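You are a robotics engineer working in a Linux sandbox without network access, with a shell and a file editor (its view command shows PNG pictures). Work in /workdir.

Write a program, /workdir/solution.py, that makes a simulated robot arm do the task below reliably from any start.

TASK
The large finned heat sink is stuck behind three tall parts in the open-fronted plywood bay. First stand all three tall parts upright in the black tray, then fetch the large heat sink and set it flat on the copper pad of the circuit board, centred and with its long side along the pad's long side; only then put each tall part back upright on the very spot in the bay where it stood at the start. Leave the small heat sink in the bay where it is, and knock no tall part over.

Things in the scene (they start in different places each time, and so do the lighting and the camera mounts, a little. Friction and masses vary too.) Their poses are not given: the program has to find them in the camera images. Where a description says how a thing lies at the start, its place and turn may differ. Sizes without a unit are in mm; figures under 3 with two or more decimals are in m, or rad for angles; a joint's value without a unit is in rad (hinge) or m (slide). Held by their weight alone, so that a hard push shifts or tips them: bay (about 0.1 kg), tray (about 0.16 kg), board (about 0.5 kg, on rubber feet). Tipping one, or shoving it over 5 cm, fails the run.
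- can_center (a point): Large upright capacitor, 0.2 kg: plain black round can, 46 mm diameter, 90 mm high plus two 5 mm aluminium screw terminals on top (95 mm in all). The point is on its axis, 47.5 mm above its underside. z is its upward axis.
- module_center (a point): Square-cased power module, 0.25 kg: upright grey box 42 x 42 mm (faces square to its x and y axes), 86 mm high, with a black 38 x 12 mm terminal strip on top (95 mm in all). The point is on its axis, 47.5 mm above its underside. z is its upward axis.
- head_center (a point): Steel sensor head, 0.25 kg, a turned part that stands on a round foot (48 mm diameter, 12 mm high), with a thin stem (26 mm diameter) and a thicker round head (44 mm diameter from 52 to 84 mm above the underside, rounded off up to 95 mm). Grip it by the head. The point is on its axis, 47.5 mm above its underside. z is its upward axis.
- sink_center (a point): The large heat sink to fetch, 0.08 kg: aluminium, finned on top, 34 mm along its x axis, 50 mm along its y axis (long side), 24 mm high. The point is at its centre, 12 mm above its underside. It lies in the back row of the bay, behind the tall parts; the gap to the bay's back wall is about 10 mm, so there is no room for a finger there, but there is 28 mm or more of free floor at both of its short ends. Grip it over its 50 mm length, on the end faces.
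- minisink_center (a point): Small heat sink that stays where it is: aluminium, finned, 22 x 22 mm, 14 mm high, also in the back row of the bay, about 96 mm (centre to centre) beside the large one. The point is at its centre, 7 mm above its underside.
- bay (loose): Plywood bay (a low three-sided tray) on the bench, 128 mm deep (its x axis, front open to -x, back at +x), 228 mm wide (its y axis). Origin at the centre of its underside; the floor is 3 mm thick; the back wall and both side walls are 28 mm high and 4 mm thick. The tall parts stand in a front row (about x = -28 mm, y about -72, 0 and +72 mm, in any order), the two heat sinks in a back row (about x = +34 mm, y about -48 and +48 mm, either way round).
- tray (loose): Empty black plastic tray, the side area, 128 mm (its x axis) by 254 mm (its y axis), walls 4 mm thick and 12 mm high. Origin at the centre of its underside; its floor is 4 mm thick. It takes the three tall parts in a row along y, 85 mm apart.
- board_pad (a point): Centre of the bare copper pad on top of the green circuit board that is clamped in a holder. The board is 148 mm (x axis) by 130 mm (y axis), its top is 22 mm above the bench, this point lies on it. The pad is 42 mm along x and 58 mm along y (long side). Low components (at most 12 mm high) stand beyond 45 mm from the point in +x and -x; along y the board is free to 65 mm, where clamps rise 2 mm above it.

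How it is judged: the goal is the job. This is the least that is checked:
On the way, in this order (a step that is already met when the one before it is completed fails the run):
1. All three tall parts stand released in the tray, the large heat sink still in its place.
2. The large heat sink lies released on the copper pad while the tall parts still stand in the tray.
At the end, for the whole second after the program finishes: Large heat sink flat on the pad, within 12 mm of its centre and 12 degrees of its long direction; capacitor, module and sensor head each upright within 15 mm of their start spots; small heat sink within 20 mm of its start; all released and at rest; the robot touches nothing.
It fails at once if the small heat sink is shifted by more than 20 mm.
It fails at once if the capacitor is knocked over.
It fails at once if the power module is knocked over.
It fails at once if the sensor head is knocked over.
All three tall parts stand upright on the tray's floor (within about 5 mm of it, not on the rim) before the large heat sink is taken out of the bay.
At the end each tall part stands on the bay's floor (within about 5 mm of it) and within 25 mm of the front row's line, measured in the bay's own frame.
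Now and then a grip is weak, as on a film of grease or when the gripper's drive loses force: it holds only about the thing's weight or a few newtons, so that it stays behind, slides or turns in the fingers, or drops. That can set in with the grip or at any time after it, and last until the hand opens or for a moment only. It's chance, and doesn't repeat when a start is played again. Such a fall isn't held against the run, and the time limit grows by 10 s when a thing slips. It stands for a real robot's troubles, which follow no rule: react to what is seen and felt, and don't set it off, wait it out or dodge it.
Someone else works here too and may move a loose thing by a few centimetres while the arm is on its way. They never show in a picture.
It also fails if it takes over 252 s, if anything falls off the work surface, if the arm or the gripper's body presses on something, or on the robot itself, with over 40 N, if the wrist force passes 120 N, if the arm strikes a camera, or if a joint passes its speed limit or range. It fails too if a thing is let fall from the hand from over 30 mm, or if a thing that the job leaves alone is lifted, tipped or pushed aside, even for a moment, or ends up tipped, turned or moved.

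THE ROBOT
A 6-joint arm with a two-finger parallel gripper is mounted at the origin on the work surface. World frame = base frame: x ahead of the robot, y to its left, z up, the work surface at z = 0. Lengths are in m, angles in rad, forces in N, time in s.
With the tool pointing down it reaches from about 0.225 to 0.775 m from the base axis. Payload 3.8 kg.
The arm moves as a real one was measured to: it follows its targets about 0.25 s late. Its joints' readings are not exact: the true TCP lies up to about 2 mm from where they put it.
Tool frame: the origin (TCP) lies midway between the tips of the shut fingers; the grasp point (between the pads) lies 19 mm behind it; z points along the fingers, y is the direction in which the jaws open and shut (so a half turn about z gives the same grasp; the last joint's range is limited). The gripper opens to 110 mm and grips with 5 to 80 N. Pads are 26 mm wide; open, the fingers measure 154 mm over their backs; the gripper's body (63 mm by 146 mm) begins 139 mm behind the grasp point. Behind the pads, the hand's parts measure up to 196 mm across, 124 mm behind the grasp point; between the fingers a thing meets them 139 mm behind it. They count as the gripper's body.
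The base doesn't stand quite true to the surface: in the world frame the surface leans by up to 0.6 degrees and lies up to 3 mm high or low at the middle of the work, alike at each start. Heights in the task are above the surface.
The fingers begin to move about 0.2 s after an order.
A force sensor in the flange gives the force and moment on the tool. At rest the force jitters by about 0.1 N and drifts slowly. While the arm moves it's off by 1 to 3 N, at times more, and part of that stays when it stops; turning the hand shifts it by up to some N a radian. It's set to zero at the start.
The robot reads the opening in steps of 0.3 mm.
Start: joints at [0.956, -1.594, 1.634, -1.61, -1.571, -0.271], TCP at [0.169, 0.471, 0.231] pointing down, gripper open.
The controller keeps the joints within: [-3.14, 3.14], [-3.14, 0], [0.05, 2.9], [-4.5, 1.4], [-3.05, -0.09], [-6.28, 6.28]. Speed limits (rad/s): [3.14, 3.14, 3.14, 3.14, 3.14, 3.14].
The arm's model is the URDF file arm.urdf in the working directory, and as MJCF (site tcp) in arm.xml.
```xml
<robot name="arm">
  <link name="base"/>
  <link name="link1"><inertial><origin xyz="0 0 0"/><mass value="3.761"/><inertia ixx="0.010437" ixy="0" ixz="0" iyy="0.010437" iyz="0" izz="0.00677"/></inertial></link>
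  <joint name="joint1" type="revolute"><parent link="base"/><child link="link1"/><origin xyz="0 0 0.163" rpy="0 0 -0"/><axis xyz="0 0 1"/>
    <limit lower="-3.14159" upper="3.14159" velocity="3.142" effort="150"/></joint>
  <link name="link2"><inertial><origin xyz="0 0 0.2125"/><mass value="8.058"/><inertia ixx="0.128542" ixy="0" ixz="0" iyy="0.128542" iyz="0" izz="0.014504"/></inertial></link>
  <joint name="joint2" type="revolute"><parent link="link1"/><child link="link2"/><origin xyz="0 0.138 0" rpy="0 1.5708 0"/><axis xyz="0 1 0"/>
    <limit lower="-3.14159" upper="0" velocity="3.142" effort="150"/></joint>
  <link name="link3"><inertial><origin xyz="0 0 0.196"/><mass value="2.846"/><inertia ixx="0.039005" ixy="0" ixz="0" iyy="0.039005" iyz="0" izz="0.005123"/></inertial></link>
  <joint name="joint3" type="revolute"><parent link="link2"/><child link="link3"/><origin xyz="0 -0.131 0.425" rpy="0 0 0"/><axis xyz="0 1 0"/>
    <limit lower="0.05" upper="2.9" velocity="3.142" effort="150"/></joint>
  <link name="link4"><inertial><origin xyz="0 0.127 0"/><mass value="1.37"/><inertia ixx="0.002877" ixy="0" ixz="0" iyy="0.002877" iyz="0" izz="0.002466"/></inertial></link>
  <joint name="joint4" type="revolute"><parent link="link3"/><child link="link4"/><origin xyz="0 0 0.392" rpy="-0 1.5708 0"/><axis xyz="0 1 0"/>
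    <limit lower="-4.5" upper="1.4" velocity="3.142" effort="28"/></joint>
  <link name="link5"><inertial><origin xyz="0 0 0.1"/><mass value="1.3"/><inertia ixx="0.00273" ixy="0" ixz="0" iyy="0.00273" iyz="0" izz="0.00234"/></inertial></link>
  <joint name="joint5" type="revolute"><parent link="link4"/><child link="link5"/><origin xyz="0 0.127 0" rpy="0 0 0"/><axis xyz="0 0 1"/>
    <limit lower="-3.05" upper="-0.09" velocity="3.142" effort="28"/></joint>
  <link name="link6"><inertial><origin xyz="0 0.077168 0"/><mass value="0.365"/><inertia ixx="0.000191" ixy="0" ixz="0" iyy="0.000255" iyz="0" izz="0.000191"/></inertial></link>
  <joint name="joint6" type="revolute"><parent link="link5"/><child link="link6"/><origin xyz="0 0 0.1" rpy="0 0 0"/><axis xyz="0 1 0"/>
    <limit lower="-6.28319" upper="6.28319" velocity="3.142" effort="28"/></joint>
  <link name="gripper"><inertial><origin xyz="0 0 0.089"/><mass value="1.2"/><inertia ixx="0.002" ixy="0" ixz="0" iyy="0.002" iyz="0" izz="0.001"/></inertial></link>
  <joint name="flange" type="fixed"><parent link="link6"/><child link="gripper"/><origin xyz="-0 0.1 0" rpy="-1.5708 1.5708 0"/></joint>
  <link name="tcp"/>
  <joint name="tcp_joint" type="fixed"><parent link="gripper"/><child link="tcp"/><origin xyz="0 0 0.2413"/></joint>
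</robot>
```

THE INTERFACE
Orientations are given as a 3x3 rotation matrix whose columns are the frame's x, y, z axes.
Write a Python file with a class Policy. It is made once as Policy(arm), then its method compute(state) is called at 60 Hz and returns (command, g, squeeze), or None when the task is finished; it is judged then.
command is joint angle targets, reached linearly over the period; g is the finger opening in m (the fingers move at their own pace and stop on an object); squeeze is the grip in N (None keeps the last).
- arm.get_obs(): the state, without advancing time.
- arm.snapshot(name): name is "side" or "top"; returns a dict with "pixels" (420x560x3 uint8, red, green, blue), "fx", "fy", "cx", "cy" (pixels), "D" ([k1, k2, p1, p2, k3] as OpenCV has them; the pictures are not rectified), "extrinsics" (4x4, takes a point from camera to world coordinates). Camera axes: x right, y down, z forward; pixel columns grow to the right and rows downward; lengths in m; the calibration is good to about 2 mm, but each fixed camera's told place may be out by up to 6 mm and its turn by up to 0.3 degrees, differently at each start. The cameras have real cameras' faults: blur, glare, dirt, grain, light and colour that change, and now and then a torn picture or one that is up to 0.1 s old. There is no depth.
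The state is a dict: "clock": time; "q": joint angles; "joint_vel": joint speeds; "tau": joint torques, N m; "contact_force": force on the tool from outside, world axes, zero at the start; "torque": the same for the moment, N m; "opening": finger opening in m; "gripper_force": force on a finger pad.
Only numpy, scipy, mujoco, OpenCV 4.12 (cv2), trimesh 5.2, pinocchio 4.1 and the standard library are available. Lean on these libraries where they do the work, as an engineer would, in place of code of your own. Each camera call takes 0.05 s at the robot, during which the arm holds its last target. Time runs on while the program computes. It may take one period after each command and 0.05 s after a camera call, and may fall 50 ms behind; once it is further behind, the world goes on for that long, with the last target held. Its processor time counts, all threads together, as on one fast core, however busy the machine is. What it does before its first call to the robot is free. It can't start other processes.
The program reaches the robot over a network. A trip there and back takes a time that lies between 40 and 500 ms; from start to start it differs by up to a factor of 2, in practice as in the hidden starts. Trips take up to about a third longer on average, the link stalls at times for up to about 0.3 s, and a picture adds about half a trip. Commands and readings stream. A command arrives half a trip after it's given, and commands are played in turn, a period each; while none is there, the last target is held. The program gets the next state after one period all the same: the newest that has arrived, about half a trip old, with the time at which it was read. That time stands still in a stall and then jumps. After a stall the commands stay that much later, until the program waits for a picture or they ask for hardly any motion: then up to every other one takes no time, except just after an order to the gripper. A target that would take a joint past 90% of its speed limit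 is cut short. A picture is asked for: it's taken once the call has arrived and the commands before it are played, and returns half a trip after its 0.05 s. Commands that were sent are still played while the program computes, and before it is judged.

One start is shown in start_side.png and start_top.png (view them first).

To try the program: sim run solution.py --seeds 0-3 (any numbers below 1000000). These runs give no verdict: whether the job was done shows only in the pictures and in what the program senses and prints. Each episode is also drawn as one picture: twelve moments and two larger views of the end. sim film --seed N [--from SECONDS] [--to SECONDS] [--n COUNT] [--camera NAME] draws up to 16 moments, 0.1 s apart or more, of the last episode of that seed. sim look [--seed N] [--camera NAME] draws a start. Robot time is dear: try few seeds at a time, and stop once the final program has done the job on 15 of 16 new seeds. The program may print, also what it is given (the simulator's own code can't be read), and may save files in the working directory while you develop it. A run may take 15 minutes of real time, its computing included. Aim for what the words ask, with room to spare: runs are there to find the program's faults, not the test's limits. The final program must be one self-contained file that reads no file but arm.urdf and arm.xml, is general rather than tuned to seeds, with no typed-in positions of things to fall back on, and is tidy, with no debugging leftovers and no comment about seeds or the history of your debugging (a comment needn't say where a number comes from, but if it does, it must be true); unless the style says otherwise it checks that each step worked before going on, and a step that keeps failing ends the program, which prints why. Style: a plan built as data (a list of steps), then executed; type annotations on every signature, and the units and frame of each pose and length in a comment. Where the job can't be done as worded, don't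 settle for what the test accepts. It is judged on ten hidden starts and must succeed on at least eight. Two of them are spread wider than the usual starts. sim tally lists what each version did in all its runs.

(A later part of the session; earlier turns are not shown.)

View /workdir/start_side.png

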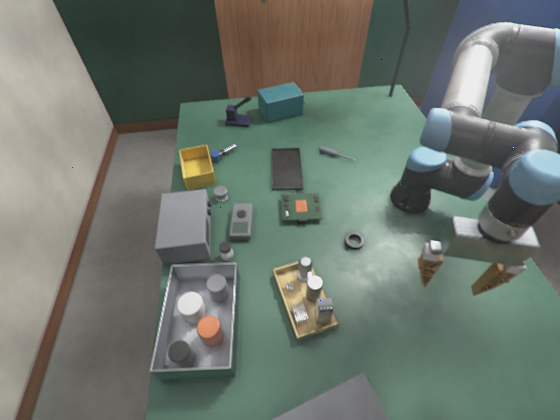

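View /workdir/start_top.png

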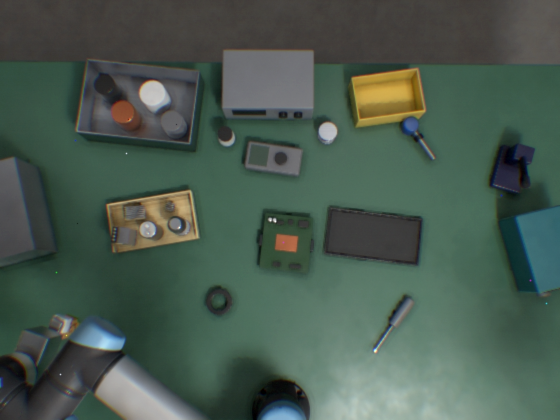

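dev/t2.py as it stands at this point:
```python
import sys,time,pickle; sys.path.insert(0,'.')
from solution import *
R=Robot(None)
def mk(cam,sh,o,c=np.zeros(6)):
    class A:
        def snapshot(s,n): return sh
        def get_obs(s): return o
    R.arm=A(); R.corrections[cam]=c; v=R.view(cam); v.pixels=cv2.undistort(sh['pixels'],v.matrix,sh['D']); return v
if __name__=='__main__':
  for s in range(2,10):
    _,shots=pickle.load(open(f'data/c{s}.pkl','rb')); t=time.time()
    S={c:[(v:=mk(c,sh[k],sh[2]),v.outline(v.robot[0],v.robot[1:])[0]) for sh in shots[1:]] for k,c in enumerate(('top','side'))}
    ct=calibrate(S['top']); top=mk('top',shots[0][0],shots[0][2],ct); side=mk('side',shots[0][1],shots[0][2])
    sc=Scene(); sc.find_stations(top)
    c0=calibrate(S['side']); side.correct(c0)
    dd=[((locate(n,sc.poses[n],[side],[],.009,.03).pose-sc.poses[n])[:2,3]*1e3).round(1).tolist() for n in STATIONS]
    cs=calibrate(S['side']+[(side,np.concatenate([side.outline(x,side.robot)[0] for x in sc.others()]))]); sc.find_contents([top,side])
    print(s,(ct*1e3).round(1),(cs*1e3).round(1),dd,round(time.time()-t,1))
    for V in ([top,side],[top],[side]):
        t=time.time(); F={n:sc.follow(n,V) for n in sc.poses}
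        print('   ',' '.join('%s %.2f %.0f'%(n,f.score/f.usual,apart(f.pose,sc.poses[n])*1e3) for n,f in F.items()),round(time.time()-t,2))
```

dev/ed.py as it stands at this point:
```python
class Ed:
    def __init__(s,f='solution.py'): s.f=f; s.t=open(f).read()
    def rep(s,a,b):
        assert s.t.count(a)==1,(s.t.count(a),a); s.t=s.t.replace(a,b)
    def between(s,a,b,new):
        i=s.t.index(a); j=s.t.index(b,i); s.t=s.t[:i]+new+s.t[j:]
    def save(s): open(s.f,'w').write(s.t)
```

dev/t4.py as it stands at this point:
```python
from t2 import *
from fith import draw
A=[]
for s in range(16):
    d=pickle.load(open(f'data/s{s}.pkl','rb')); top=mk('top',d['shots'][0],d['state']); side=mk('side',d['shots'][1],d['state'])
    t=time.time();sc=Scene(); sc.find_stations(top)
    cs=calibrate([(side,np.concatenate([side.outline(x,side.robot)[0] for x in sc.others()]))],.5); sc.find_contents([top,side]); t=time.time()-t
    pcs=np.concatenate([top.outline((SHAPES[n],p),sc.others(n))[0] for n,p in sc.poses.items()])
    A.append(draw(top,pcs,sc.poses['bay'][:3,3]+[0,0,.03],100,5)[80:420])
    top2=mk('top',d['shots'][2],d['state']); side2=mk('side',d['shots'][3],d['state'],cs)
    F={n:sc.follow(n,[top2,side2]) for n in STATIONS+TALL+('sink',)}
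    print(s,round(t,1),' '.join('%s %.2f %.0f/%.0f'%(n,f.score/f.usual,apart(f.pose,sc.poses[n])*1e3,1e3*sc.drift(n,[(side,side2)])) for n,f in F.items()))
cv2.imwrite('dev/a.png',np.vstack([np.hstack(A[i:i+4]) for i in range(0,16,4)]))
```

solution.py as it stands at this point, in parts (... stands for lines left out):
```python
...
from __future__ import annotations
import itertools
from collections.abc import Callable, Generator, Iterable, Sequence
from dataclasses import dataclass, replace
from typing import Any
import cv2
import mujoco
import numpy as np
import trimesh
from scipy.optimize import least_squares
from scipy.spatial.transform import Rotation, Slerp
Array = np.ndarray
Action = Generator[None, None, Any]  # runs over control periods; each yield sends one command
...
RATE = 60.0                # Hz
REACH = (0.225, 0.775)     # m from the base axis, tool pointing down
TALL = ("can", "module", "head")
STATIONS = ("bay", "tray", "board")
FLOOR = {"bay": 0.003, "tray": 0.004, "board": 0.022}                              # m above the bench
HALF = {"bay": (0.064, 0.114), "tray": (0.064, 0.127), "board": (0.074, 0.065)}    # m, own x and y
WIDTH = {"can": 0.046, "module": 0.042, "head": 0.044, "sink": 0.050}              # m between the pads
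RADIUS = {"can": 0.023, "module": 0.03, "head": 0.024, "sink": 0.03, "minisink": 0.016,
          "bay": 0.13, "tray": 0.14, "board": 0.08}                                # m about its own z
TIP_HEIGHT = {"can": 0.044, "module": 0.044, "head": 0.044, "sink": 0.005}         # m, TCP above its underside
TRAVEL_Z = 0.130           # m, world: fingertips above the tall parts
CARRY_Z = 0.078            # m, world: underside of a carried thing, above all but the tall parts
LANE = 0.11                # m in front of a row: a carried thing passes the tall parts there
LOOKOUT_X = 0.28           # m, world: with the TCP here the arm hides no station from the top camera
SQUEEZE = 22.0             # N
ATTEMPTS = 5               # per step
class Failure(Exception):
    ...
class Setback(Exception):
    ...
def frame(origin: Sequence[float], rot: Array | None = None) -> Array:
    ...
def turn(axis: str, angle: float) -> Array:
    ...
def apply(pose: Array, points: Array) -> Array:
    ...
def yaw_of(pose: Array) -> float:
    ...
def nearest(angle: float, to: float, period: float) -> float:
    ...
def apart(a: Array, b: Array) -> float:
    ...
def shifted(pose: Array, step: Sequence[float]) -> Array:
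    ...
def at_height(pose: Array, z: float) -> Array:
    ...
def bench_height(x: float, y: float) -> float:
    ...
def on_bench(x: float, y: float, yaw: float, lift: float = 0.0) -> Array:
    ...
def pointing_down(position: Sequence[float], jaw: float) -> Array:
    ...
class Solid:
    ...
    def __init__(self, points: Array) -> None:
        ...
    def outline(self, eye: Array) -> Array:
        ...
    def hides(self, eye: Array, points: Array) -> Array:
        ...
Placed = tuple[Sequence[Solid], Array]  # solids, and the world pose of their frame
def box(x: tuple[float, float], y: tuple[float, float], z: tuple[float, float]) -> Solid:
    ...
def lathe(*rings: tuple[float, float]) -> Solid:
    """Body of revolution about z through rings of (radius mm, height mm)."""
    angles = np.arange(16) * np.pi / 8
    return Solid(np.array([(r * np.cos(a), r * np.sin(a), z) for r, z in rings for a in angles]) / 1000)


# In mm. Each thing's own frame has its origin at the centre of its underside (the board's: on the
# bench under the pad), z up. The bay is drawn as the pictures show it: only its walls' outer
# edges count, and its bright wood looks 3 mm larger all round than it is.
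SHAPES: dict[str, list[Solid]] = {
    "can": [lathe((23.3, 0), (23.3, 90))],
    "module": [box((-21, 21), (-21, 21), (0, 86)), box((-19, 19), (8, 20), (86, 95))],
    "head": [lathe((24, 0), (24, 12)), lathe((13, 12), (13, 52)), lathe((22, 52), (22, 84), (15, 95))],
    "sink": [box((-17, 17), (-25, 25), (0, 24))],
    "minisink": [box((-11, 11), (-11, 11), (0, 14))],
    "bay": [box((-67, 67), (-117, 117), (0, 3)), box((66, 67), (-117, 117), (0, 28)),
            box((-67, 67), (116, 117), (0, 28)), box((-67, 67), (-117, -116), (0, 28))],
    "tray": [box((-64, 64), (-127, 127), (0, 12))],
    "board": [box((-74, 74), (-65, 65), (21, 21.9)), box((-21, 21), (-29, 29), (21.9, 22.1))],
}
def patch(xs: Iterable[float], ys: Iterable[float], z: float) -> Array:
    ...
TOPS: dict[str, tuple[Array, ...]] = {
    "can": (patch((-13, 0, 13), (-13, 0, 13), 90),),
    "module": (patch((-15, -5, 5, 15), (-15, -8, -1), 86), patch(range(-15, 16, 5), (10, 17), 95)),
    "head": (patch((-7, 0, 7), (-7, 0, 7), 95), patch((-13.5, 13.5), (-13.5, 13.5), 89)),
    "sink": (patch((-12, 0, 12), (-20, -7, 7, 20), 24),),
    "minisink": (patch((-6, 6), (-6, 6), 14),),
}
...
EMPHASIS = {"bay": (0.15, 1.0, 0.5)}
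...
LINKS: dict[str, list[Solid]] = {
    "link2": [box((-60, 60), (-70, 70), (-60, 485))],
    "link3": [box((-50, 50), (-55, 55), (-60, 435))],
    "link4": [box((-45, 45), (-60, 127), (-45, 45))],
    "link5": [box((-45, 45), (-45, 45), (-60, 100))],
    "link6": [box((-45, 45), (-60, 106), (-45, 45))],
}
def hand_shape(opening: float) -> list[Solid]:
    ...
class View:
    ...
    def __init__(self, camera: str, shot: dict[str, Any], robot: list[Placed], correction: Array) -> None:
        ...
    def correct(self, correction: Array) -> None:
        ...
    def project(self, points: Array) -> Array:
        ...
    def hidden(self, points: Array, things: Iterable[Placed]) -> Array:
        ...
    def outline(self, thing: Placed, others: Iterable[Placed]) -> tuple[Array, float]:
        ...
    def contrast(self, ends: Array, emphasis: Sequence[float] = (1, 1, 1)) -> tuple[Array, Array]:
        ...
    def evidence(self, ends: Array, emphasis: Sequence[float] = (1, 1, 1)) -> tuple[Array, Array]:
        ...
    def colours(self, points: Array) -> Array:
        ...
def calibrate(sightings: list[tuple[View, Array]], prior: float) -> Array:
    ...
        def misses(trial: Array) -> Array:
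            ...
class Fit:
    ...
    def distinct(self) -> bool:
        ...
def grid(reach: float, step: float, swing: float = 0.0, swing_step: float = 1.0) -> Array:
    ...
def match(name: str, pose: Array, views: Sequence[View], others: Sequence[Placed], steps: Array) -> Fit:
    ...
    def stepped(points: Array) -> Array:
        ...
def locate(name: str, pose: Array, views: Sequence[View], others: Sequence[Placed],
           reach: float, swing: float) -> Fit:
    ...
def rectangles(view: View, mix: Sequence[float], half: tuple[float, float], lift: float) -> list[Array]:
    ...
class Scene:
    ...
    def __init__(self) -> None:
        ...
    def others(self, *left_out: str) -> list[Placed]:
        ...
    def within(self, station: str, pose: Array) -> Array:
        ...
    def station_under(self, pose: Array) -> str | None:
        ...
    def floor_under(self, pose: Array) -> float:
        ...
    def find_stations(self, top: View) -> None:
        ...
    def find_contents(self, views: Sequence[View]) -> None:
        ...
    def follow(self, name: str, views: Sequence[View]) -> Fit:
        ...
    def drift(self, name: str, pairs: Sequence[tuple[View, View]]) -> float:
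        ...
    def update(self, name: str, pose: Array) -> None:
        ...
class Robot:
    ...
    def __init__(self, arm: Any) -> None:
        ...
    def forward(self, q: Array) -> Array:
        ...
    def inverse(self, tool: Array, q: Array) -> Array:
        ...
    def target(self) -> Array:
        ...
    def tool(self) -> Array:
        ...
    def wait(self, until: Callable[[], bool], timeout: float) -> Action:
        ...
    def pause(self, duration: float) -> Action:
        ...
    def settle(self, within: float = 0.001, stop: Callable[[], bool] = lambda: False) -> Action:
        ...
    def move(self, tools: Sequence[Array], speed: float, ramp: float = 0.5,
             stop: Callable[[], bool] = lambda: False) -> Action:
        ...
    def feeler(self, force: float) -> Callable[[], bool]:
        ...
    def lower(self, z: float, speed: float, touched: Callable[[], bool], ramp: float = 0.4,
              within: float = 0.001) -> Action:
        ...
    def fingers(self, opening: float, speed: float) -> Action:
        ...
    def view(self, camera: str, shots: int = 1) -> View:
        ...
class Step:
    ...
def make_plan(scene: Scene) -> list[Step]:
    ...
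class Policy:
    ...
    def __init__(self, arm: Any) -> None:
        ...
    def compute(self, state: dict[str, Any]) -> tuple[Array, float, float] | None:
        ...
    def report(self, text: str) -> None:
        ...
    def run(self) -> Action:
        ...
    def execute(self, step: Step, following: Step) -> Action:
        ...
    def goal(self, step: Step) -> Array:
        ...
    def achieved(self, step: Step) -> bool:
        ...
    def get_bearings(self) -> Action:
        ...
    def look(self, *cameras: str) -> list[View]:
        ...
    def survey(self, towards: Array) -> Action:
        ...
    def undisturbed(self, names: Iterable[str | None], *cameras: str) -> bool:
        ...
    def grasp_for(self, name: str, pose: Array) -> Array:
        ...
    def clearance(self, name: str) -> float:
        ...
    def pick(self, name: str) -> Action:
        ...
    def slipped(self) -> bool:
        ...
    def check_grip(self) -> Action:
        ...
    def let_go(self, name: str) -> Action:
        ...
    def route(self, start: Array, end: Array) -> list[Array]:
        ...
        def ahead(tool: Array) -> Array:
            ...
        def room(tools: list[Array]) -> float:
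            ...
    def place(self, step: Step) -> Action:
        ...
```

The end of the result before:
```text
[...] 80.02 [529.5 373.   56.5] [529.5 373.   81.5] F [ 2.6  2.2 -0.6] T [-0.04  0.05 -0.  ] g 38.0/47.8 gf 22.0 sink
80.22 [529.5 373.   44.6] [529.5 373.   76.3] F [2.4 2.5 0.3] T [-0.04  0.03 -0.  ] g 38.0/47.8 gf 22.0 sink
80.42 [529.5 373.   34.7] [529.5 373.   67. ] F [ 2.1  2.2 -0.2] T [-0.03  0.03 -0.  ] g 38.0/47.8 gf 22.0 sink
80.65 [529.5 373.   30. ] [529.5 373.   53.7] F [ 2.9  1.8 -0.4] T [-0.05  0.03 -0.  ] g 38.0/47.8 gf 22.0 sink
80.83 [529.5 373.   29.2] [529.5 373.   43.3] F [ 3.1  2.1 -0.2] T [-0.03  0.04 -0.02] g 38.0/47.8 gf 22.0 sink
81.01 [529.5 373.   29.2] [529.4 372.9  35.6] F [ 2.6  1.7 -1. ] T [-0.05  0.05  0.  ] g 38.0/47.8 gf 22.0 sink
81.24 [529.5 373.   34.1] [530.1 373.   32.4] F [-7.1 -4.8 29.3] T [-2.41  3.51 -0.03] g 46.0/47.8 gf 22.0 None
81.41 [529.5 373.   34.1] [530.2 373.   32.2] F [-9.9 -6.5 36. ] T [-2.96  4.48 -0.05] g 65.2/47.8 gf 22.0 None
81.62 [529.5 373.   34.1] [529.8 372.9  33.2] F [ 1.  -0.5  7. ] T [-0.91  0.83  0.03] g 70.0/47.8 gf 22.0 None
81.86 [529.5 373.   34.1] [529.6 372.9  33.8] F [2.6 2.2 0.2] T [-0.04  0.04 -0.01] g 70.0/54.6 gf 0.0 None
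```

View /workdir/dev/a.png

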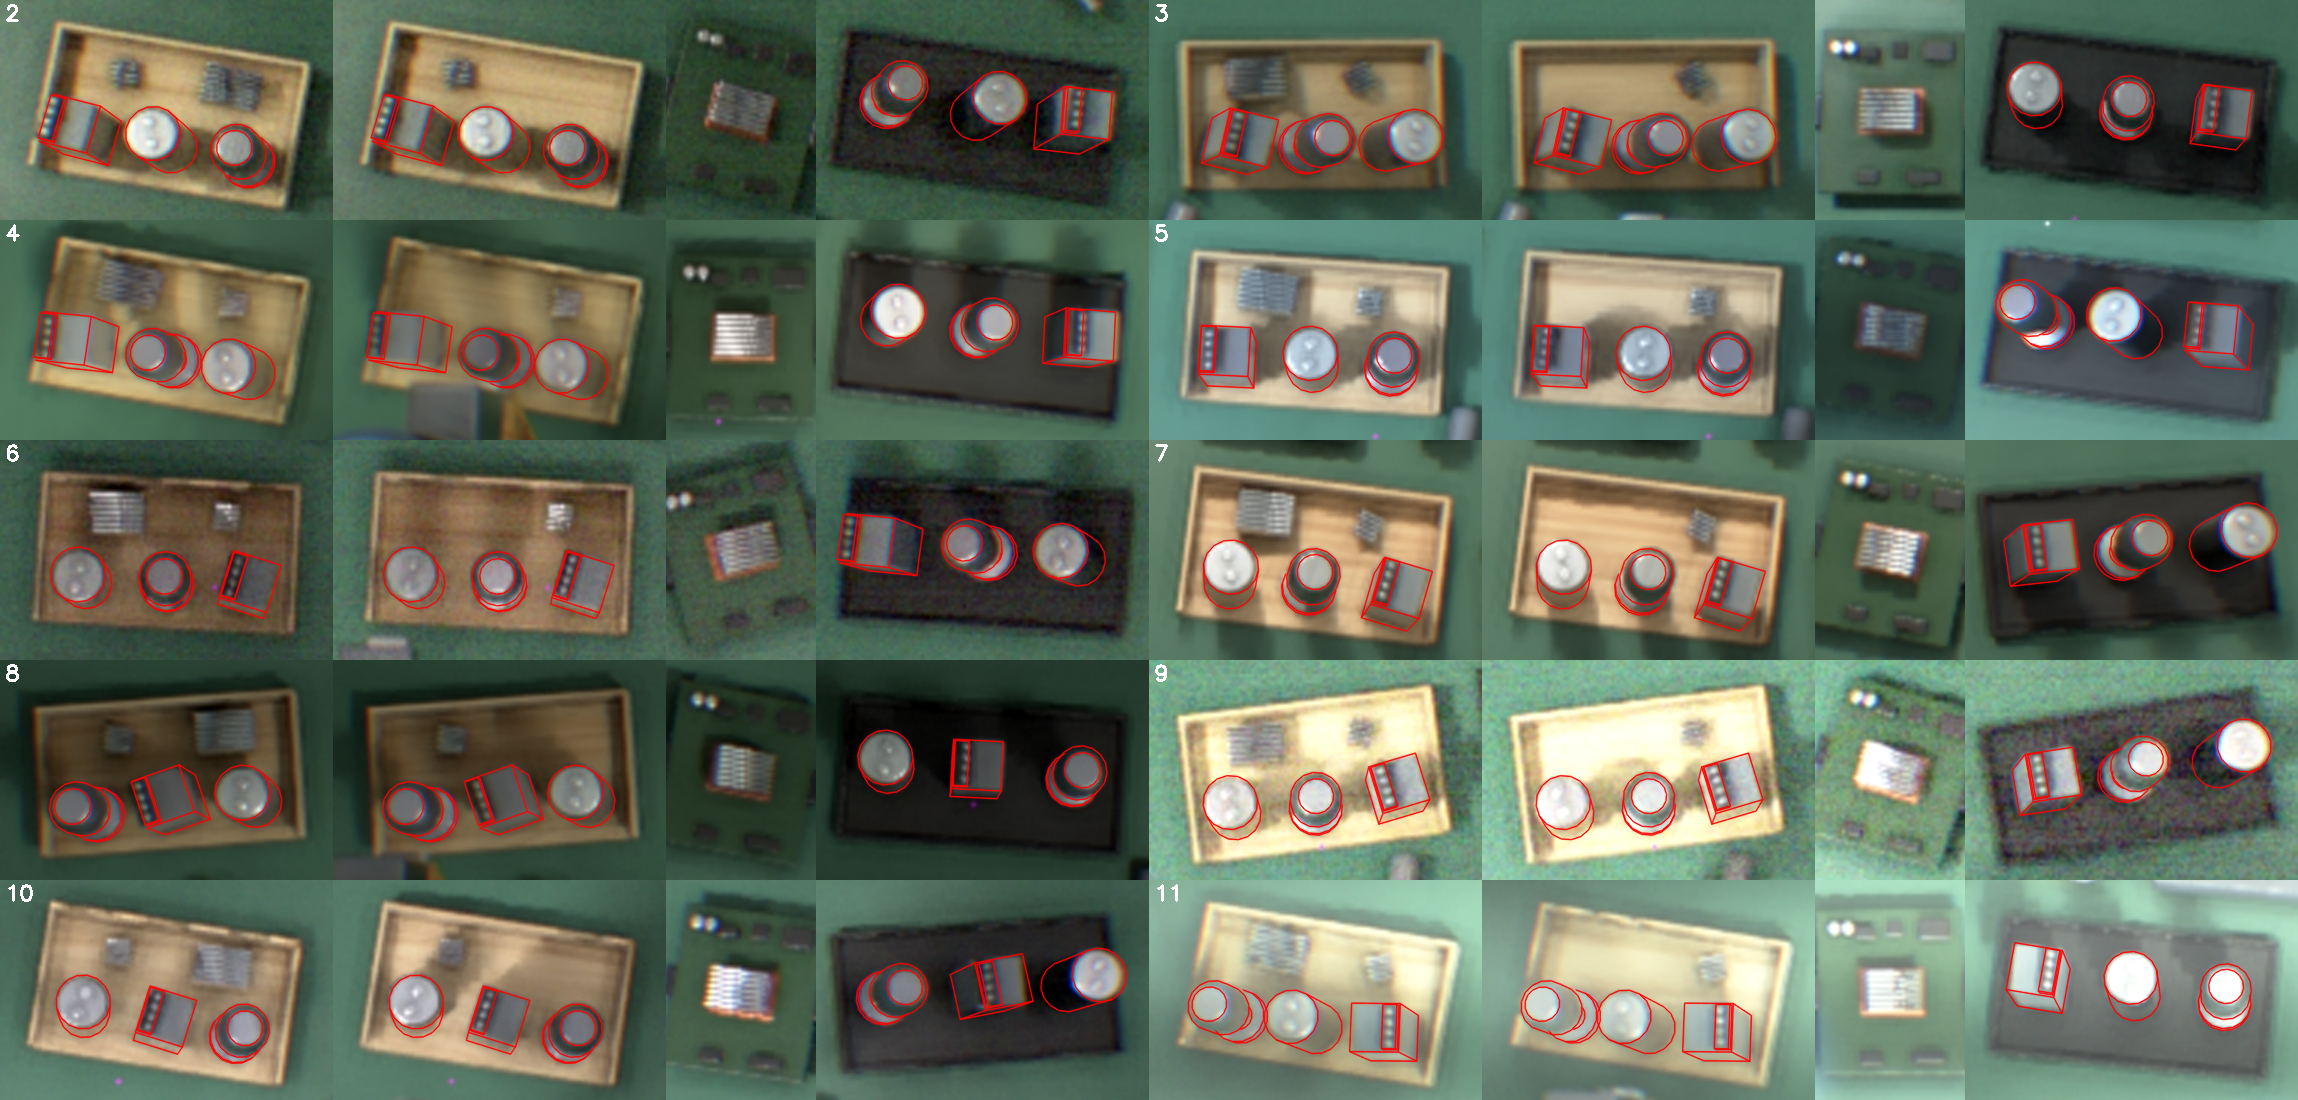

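```bash
cd /workdir; cat > dev/t6.py <<'E'
from t2 import *
import solution as S
D=[]
for s in range(2,12):
    log,shots,msgs=pickle.load(open(f'data/r{s}.pkl','rb'))
    ts=[l[0]['clock'] for l in log]; held=[l[3] for l in log]
    runs=[(h,list(g)) for h,g in itertools.groupby(log,key=lambda l:l[3]) if h=='module']
    t0,t1=runs[0][1][-1][0]['clock'],runs[1][1][0][0]['clock']
    sv=[(a,b) for a,b in zip(shots,shots[1:]) if a[0]=='top' and b[0]=='side' and t0<a[2]['clock']<t1 and abs(R.forward(a[2]['q'])[0,3]-.28)<.02]
    ref=sv[0][0][3]['module']
    D.append([(ref,[mk(x[0],x[1],x[2],x[4][x[0]]) for x in ab],[(SHAPES[n],p) for n,p in ab[0][3].items() if n!='module']) for ab in sv])
def ev(tag,k=2):
    E=[np.array([(np.linalg.inv(ref)@locate('module',ref,V[:k],O,.009,.1).pose)[:2,3]*1e3 for ref,V,O in d]) for d in D]
    a=np.concatenate(E); print(tag,'mean',a.mean(0).round(1),'sd',a.std(0).round(1),'max',abs(a).max(0).round(1),'within',np.mean([e.std(0) for e in E],0).round(2))
ev('base'); ev('top',1)
B=box((-21, 21), (-21, 21), (0, 86))
for y in (6,7,9): SHAPES['module']=[B,box((-19, 19), (y, y+12), (86, 95))]; ev(y)
SHAPES['module']=[B]; ev('nostrip'); ev('nostrip top',1)
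E
OMP_NUM_THREADS=1 python dev/t6.py
```

```text
base mean [0.9 1.9] sd [0.8 3.2] max [2.6 5.7] within [0.3  1.08]
top mean [0.7 2.4] sd [1.3 3.1] max [2.6 6.2] within [0.39 0.82]
6 mean [0.8 0.8] sd [0.9 3.3] max [2.8 6.6] within [0.32 0.72]
7 mean [0.9 1.5] sd [0.9 3.8] max [2.8 6.1] within [0.38 0.8 ]
9 mean [0.9 1.5] sd [0.9 2.9] max [2.6 5.6] within [0.29 1.13]
nostrip mean [0.7 1. ] sd [0.9 2.2] max [2.3 5.4] within [0.18 0.6 ]
nostrip top mean [0.8 1.4] sd [1.3 2.3] max [2.8 5.8] within [0.26 0.71]
```

```bash
cd /workdir; python - <<'E'
import sys; sys.path.insert(0,'dev')
from ed import Ed
e=Ed(); rep,between=e.rep,e.between
rep('(0, 86)), box((-19, 19), (8, 20), (86, 95))]','(0, 86))]')
e.save()
E
OMP_NUM_THREADS=1 python dev/t4.py | cut -c1-150; cat > dev/t7.py <<'E'
from t2 import *
for s in range(2,12):
    log,shots,msgs=pickle.load(open(f'data/r{s}.pkl','rb'))
    sv=[(a,b) for a,b in zip(shots,shots[1:]) if a[0]=='top' and b[0]=='side' and a[3] and abs(R.forward(a[2]['q'])[0,3]-.28)<.02]
    ts=[l for l in log if l[3]=='sink'][-1][0]['clock']
    first=sv[0]; mid=next(x for x in sv if x[0][2]['clock']>ts)
    out=[]
    for pic,bel,tag in ((first,first,'P'),(mid,mid,'P'),(first,mid,'A'),(mid,first,'A')):
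        V=[mk(x[0],x[1],x[2],x[4][x[0]]) for x in pic]; r=[]
        for n in TALL+('sink',):
            sc=Scene(); sc.poses=dict(pic[0][3]); sc.poses[n]=bel[0][3][n]; f=sc.follow(n,V); r.append('%.2f/%.1f'%(f.score,f.edges/f.usual))
        out.append(tag+' '+' '.join(r))
    print(s,' | '.join(out))
E
OMP_NUM_THREADS=1 python dev/t7.py
```

View /workdir/dev/a.png

```text
0 1.1 bay 6.03 0/0 tray 4.87 0/0 board 2.83 0/0 can 2.01 0/0 module 1.93 0/0 head 2.28 1/0 sink 2.28 0/0
1 1.3 bay 5.25 0/0 tray 6.11 0/0 board 2.86 0/0 can 1.82 0/0 module 1.71 1/0 head 1.68 1/0 sink 1.75 1/0
2 1.0 bay 3.43 0/0 tray 2.73 0/0 board 1.93 2/0 can 1.78 1/0 module 1.83 0/0 head 1.68 1/0 sink 1.88 1/0
3 1.1 bay 3.95 0/0 tray 5.27 1/0 board 2.59 0/0 can 1.85 1/0 module 1.48 1/0 head 1.68 1/0 sink 1.76 0/0
4 1.0 bay 5.38 0/0 tray 5.84 0/0 board 2.42 1/6 can 1.70 0/0 module 1.96 1/0 head 1.83 0/0 sink 1.77 0/0
5 1.0 bay 6.14 0/0 tray 4.89 0/0 board 2.79 1/0 can 1.94 0/0 module 1.95 0/0 head 1.93 0/0 sink 2.05 0/0
6 1.0 bay 4.14 1/0 tray 3.28 1/0 board 2.02 1/0 can 1.92 1/0 module 2.04 1/0 head 2.00 0/0 sink 2.04 0/0
7 0.9 bay 4.61 0/0 tray 4.20 0/0 board 2.78 0/0 can 1.81 0/0 module 1.94 0/0 head 1.90 0/0 sink 2.00 0/0
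8 1.0 bay 4.21 0/0 tray 5.24 1/0 board 2.47 0/0 can 1.86 0/0 module 1.66 0/0 head 1.87 0/0 sink 1.97 0/0
9 0.9 bay 3.88 0/0 tray 2.65 1/0 board 2.12 1/0 can 1.90 1/0 module 1.77 1/0 head 1.98 1/0 sink 1.77 0/0
10 0.9 bay 6.41 0/0 tray 5.13 0/0 board 2.57 0/0 can 1.92 0/0 module 2.10 0/0 head 2.06 0/0 sink 2.11 1/0
11 1.0 bay 5.10 1/0 tray 4.98 0/0 board 2.45 0/0 can 2.03 1/0 module 1.94 0/0 head 2.09 0/0 sink 1.99 0/0
12 1.0 bay 4.50 1/0 tray 5.03 0/0 board 2.80 0/0 can 2.03 0/0 module 1.94 0/0 head 1.83 0/0 sink 1.83 0/0
13 0.9 bay 4.12 0/0 tray 3.05 1/0 board 2.19 0/0 can 1.86 1/0 module 1.88 1/0 head 1.88 0/0 sink 2.00 1/0
14 1.0 bay 4.39 0/0 tray 4.73 1/0 board 2.52 0/0 can 1.71 0/0 module 1.45 3/0 head 1.64 0/0 sink 1.90 0/0
15 1.1 bay 5.21 0/0 tray 6.54 0/0 board 2.58 1/0 can 1.88 0/0 module 1.99 1/0 head 1.88 1/0 sink 1.94 0/0
2 P 0.59/1.8 0.56/1.8 0.60/1.7 0.57/1.9 | P 0.67/1.7 0.62/1.8 0.65/1.6 0.67/2.1 | A 0.37/1.4 0.33/1.4 0.40/1.5 0.48/2.2 | A 0.16/2.0 0.24/1.6 0.22/1.9 0.25/2.0
3 P 0.60/1.9 0.53/1.5 0.58/1.6 0.55/1.8 | P 0.69/2.4 0.61/2.1 0.62/2.1 0.62/2.2 | A 0.33/2.2 0.28/1.8 0.24/2.5 0.45/1.7 | A 0.20/1.7 0.28/2.0 0.17/1.9 0.31/2.1
4 P 0.56/1.8 0.53/1.9 0.54/1.7 0.55/2.0 | P 0.70/2.1 0.61/2.0 0.64/2.0 0.68/2.4 | A 0.40/2.1 0.36/2.2 0.27/2.2 0.43/2.3 | A 0.20/2.0 0.17/1.7 0.08/1.6 0.17/1.9
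5 P 0.57/2.0 0.50/2.0 0.60/1.9 0.50/2.1 | P 0.65/2.3 0.49/2.0 0.59/2.1 0.58/2.5 | A 0.20/2.6 0.22/2.0 0.25/1.9 0.45/2.8 | A 0.19/1.9 0.29/2.1 0.29/1.8 0.32/2.6
6 P 0.57/1.8 0.59/2.0 0.63/2.0 0.64/2.0 | P 0.72/1.9 0.61/1.9 0.66/1.7 0.63/1.9 | A 0.38/1.5 0.41/1.8 0.33/1.5 0.46/2.0 | A 0.16/1.8 0.13/1.8 0.25/1.8 0.25/1.8
7 P 0.59/1.8 0.55/1.8 0.62/1.8 0.61/2.0 | P 0.69/2.2 0.60/2.0 0.68/2.0 0.65/2.4 | A 0.30/1.9 0.24/2.1 0.19/2.8 0.44/2.6 | A 0.17/2.1 0.18/1.8 0.21/2.0 0.26/1.7
8 P 0.64/1.8 0.51/1.6 0.63/1.9 0.67/2.0 | P 0.76/2.6 0.60/2.2 0.68/2.2 0.67/2.1 | A 0.34/2.2 0.25/2.1 0.35/1.9 0.51/2.4 | A 0.21/2.1 0.13/1.9 0.14/1.6 0.27/1.9
9 P 0.54/1.9 0.50/1.8 0.57/1.9 0.47/1.8 | P 0.67/2.1 0.58/1.8 0.62/1.7 0.57/2.1 | A 0.35/1.6 0.34/1.6 0.30/1.4 0.35/2.1 | A 0.25/1.8 0.28/1.7 0.20/2.1 0.25/1.9
10 P 0.57/1.9 0.55/2.0 0.61/2.0 0.54/2.0 | P 0.68/2.4 0.63/2.1 0.60/2.0 0.64/2.3 | A 0.35/2.1 0.28/2.7 0.26/1.7 0.45/2.6 | A 0.22/1.9 0.12/2.1 0.20/2.1 0.25/2.6
11 P 0.45/2.0 0.42/1.9 0.45/2.0 0.38/1.9 | P 0.61/3.2 0.42/2.5 0.53/2.5 0.55/2.4 | A 0.19/2.1 0.22/2.5 0.27/2.5 0.38/2.5 | A 0.14/2.0 0.20/2.0 0.15/1.7 0.25/2.6
```

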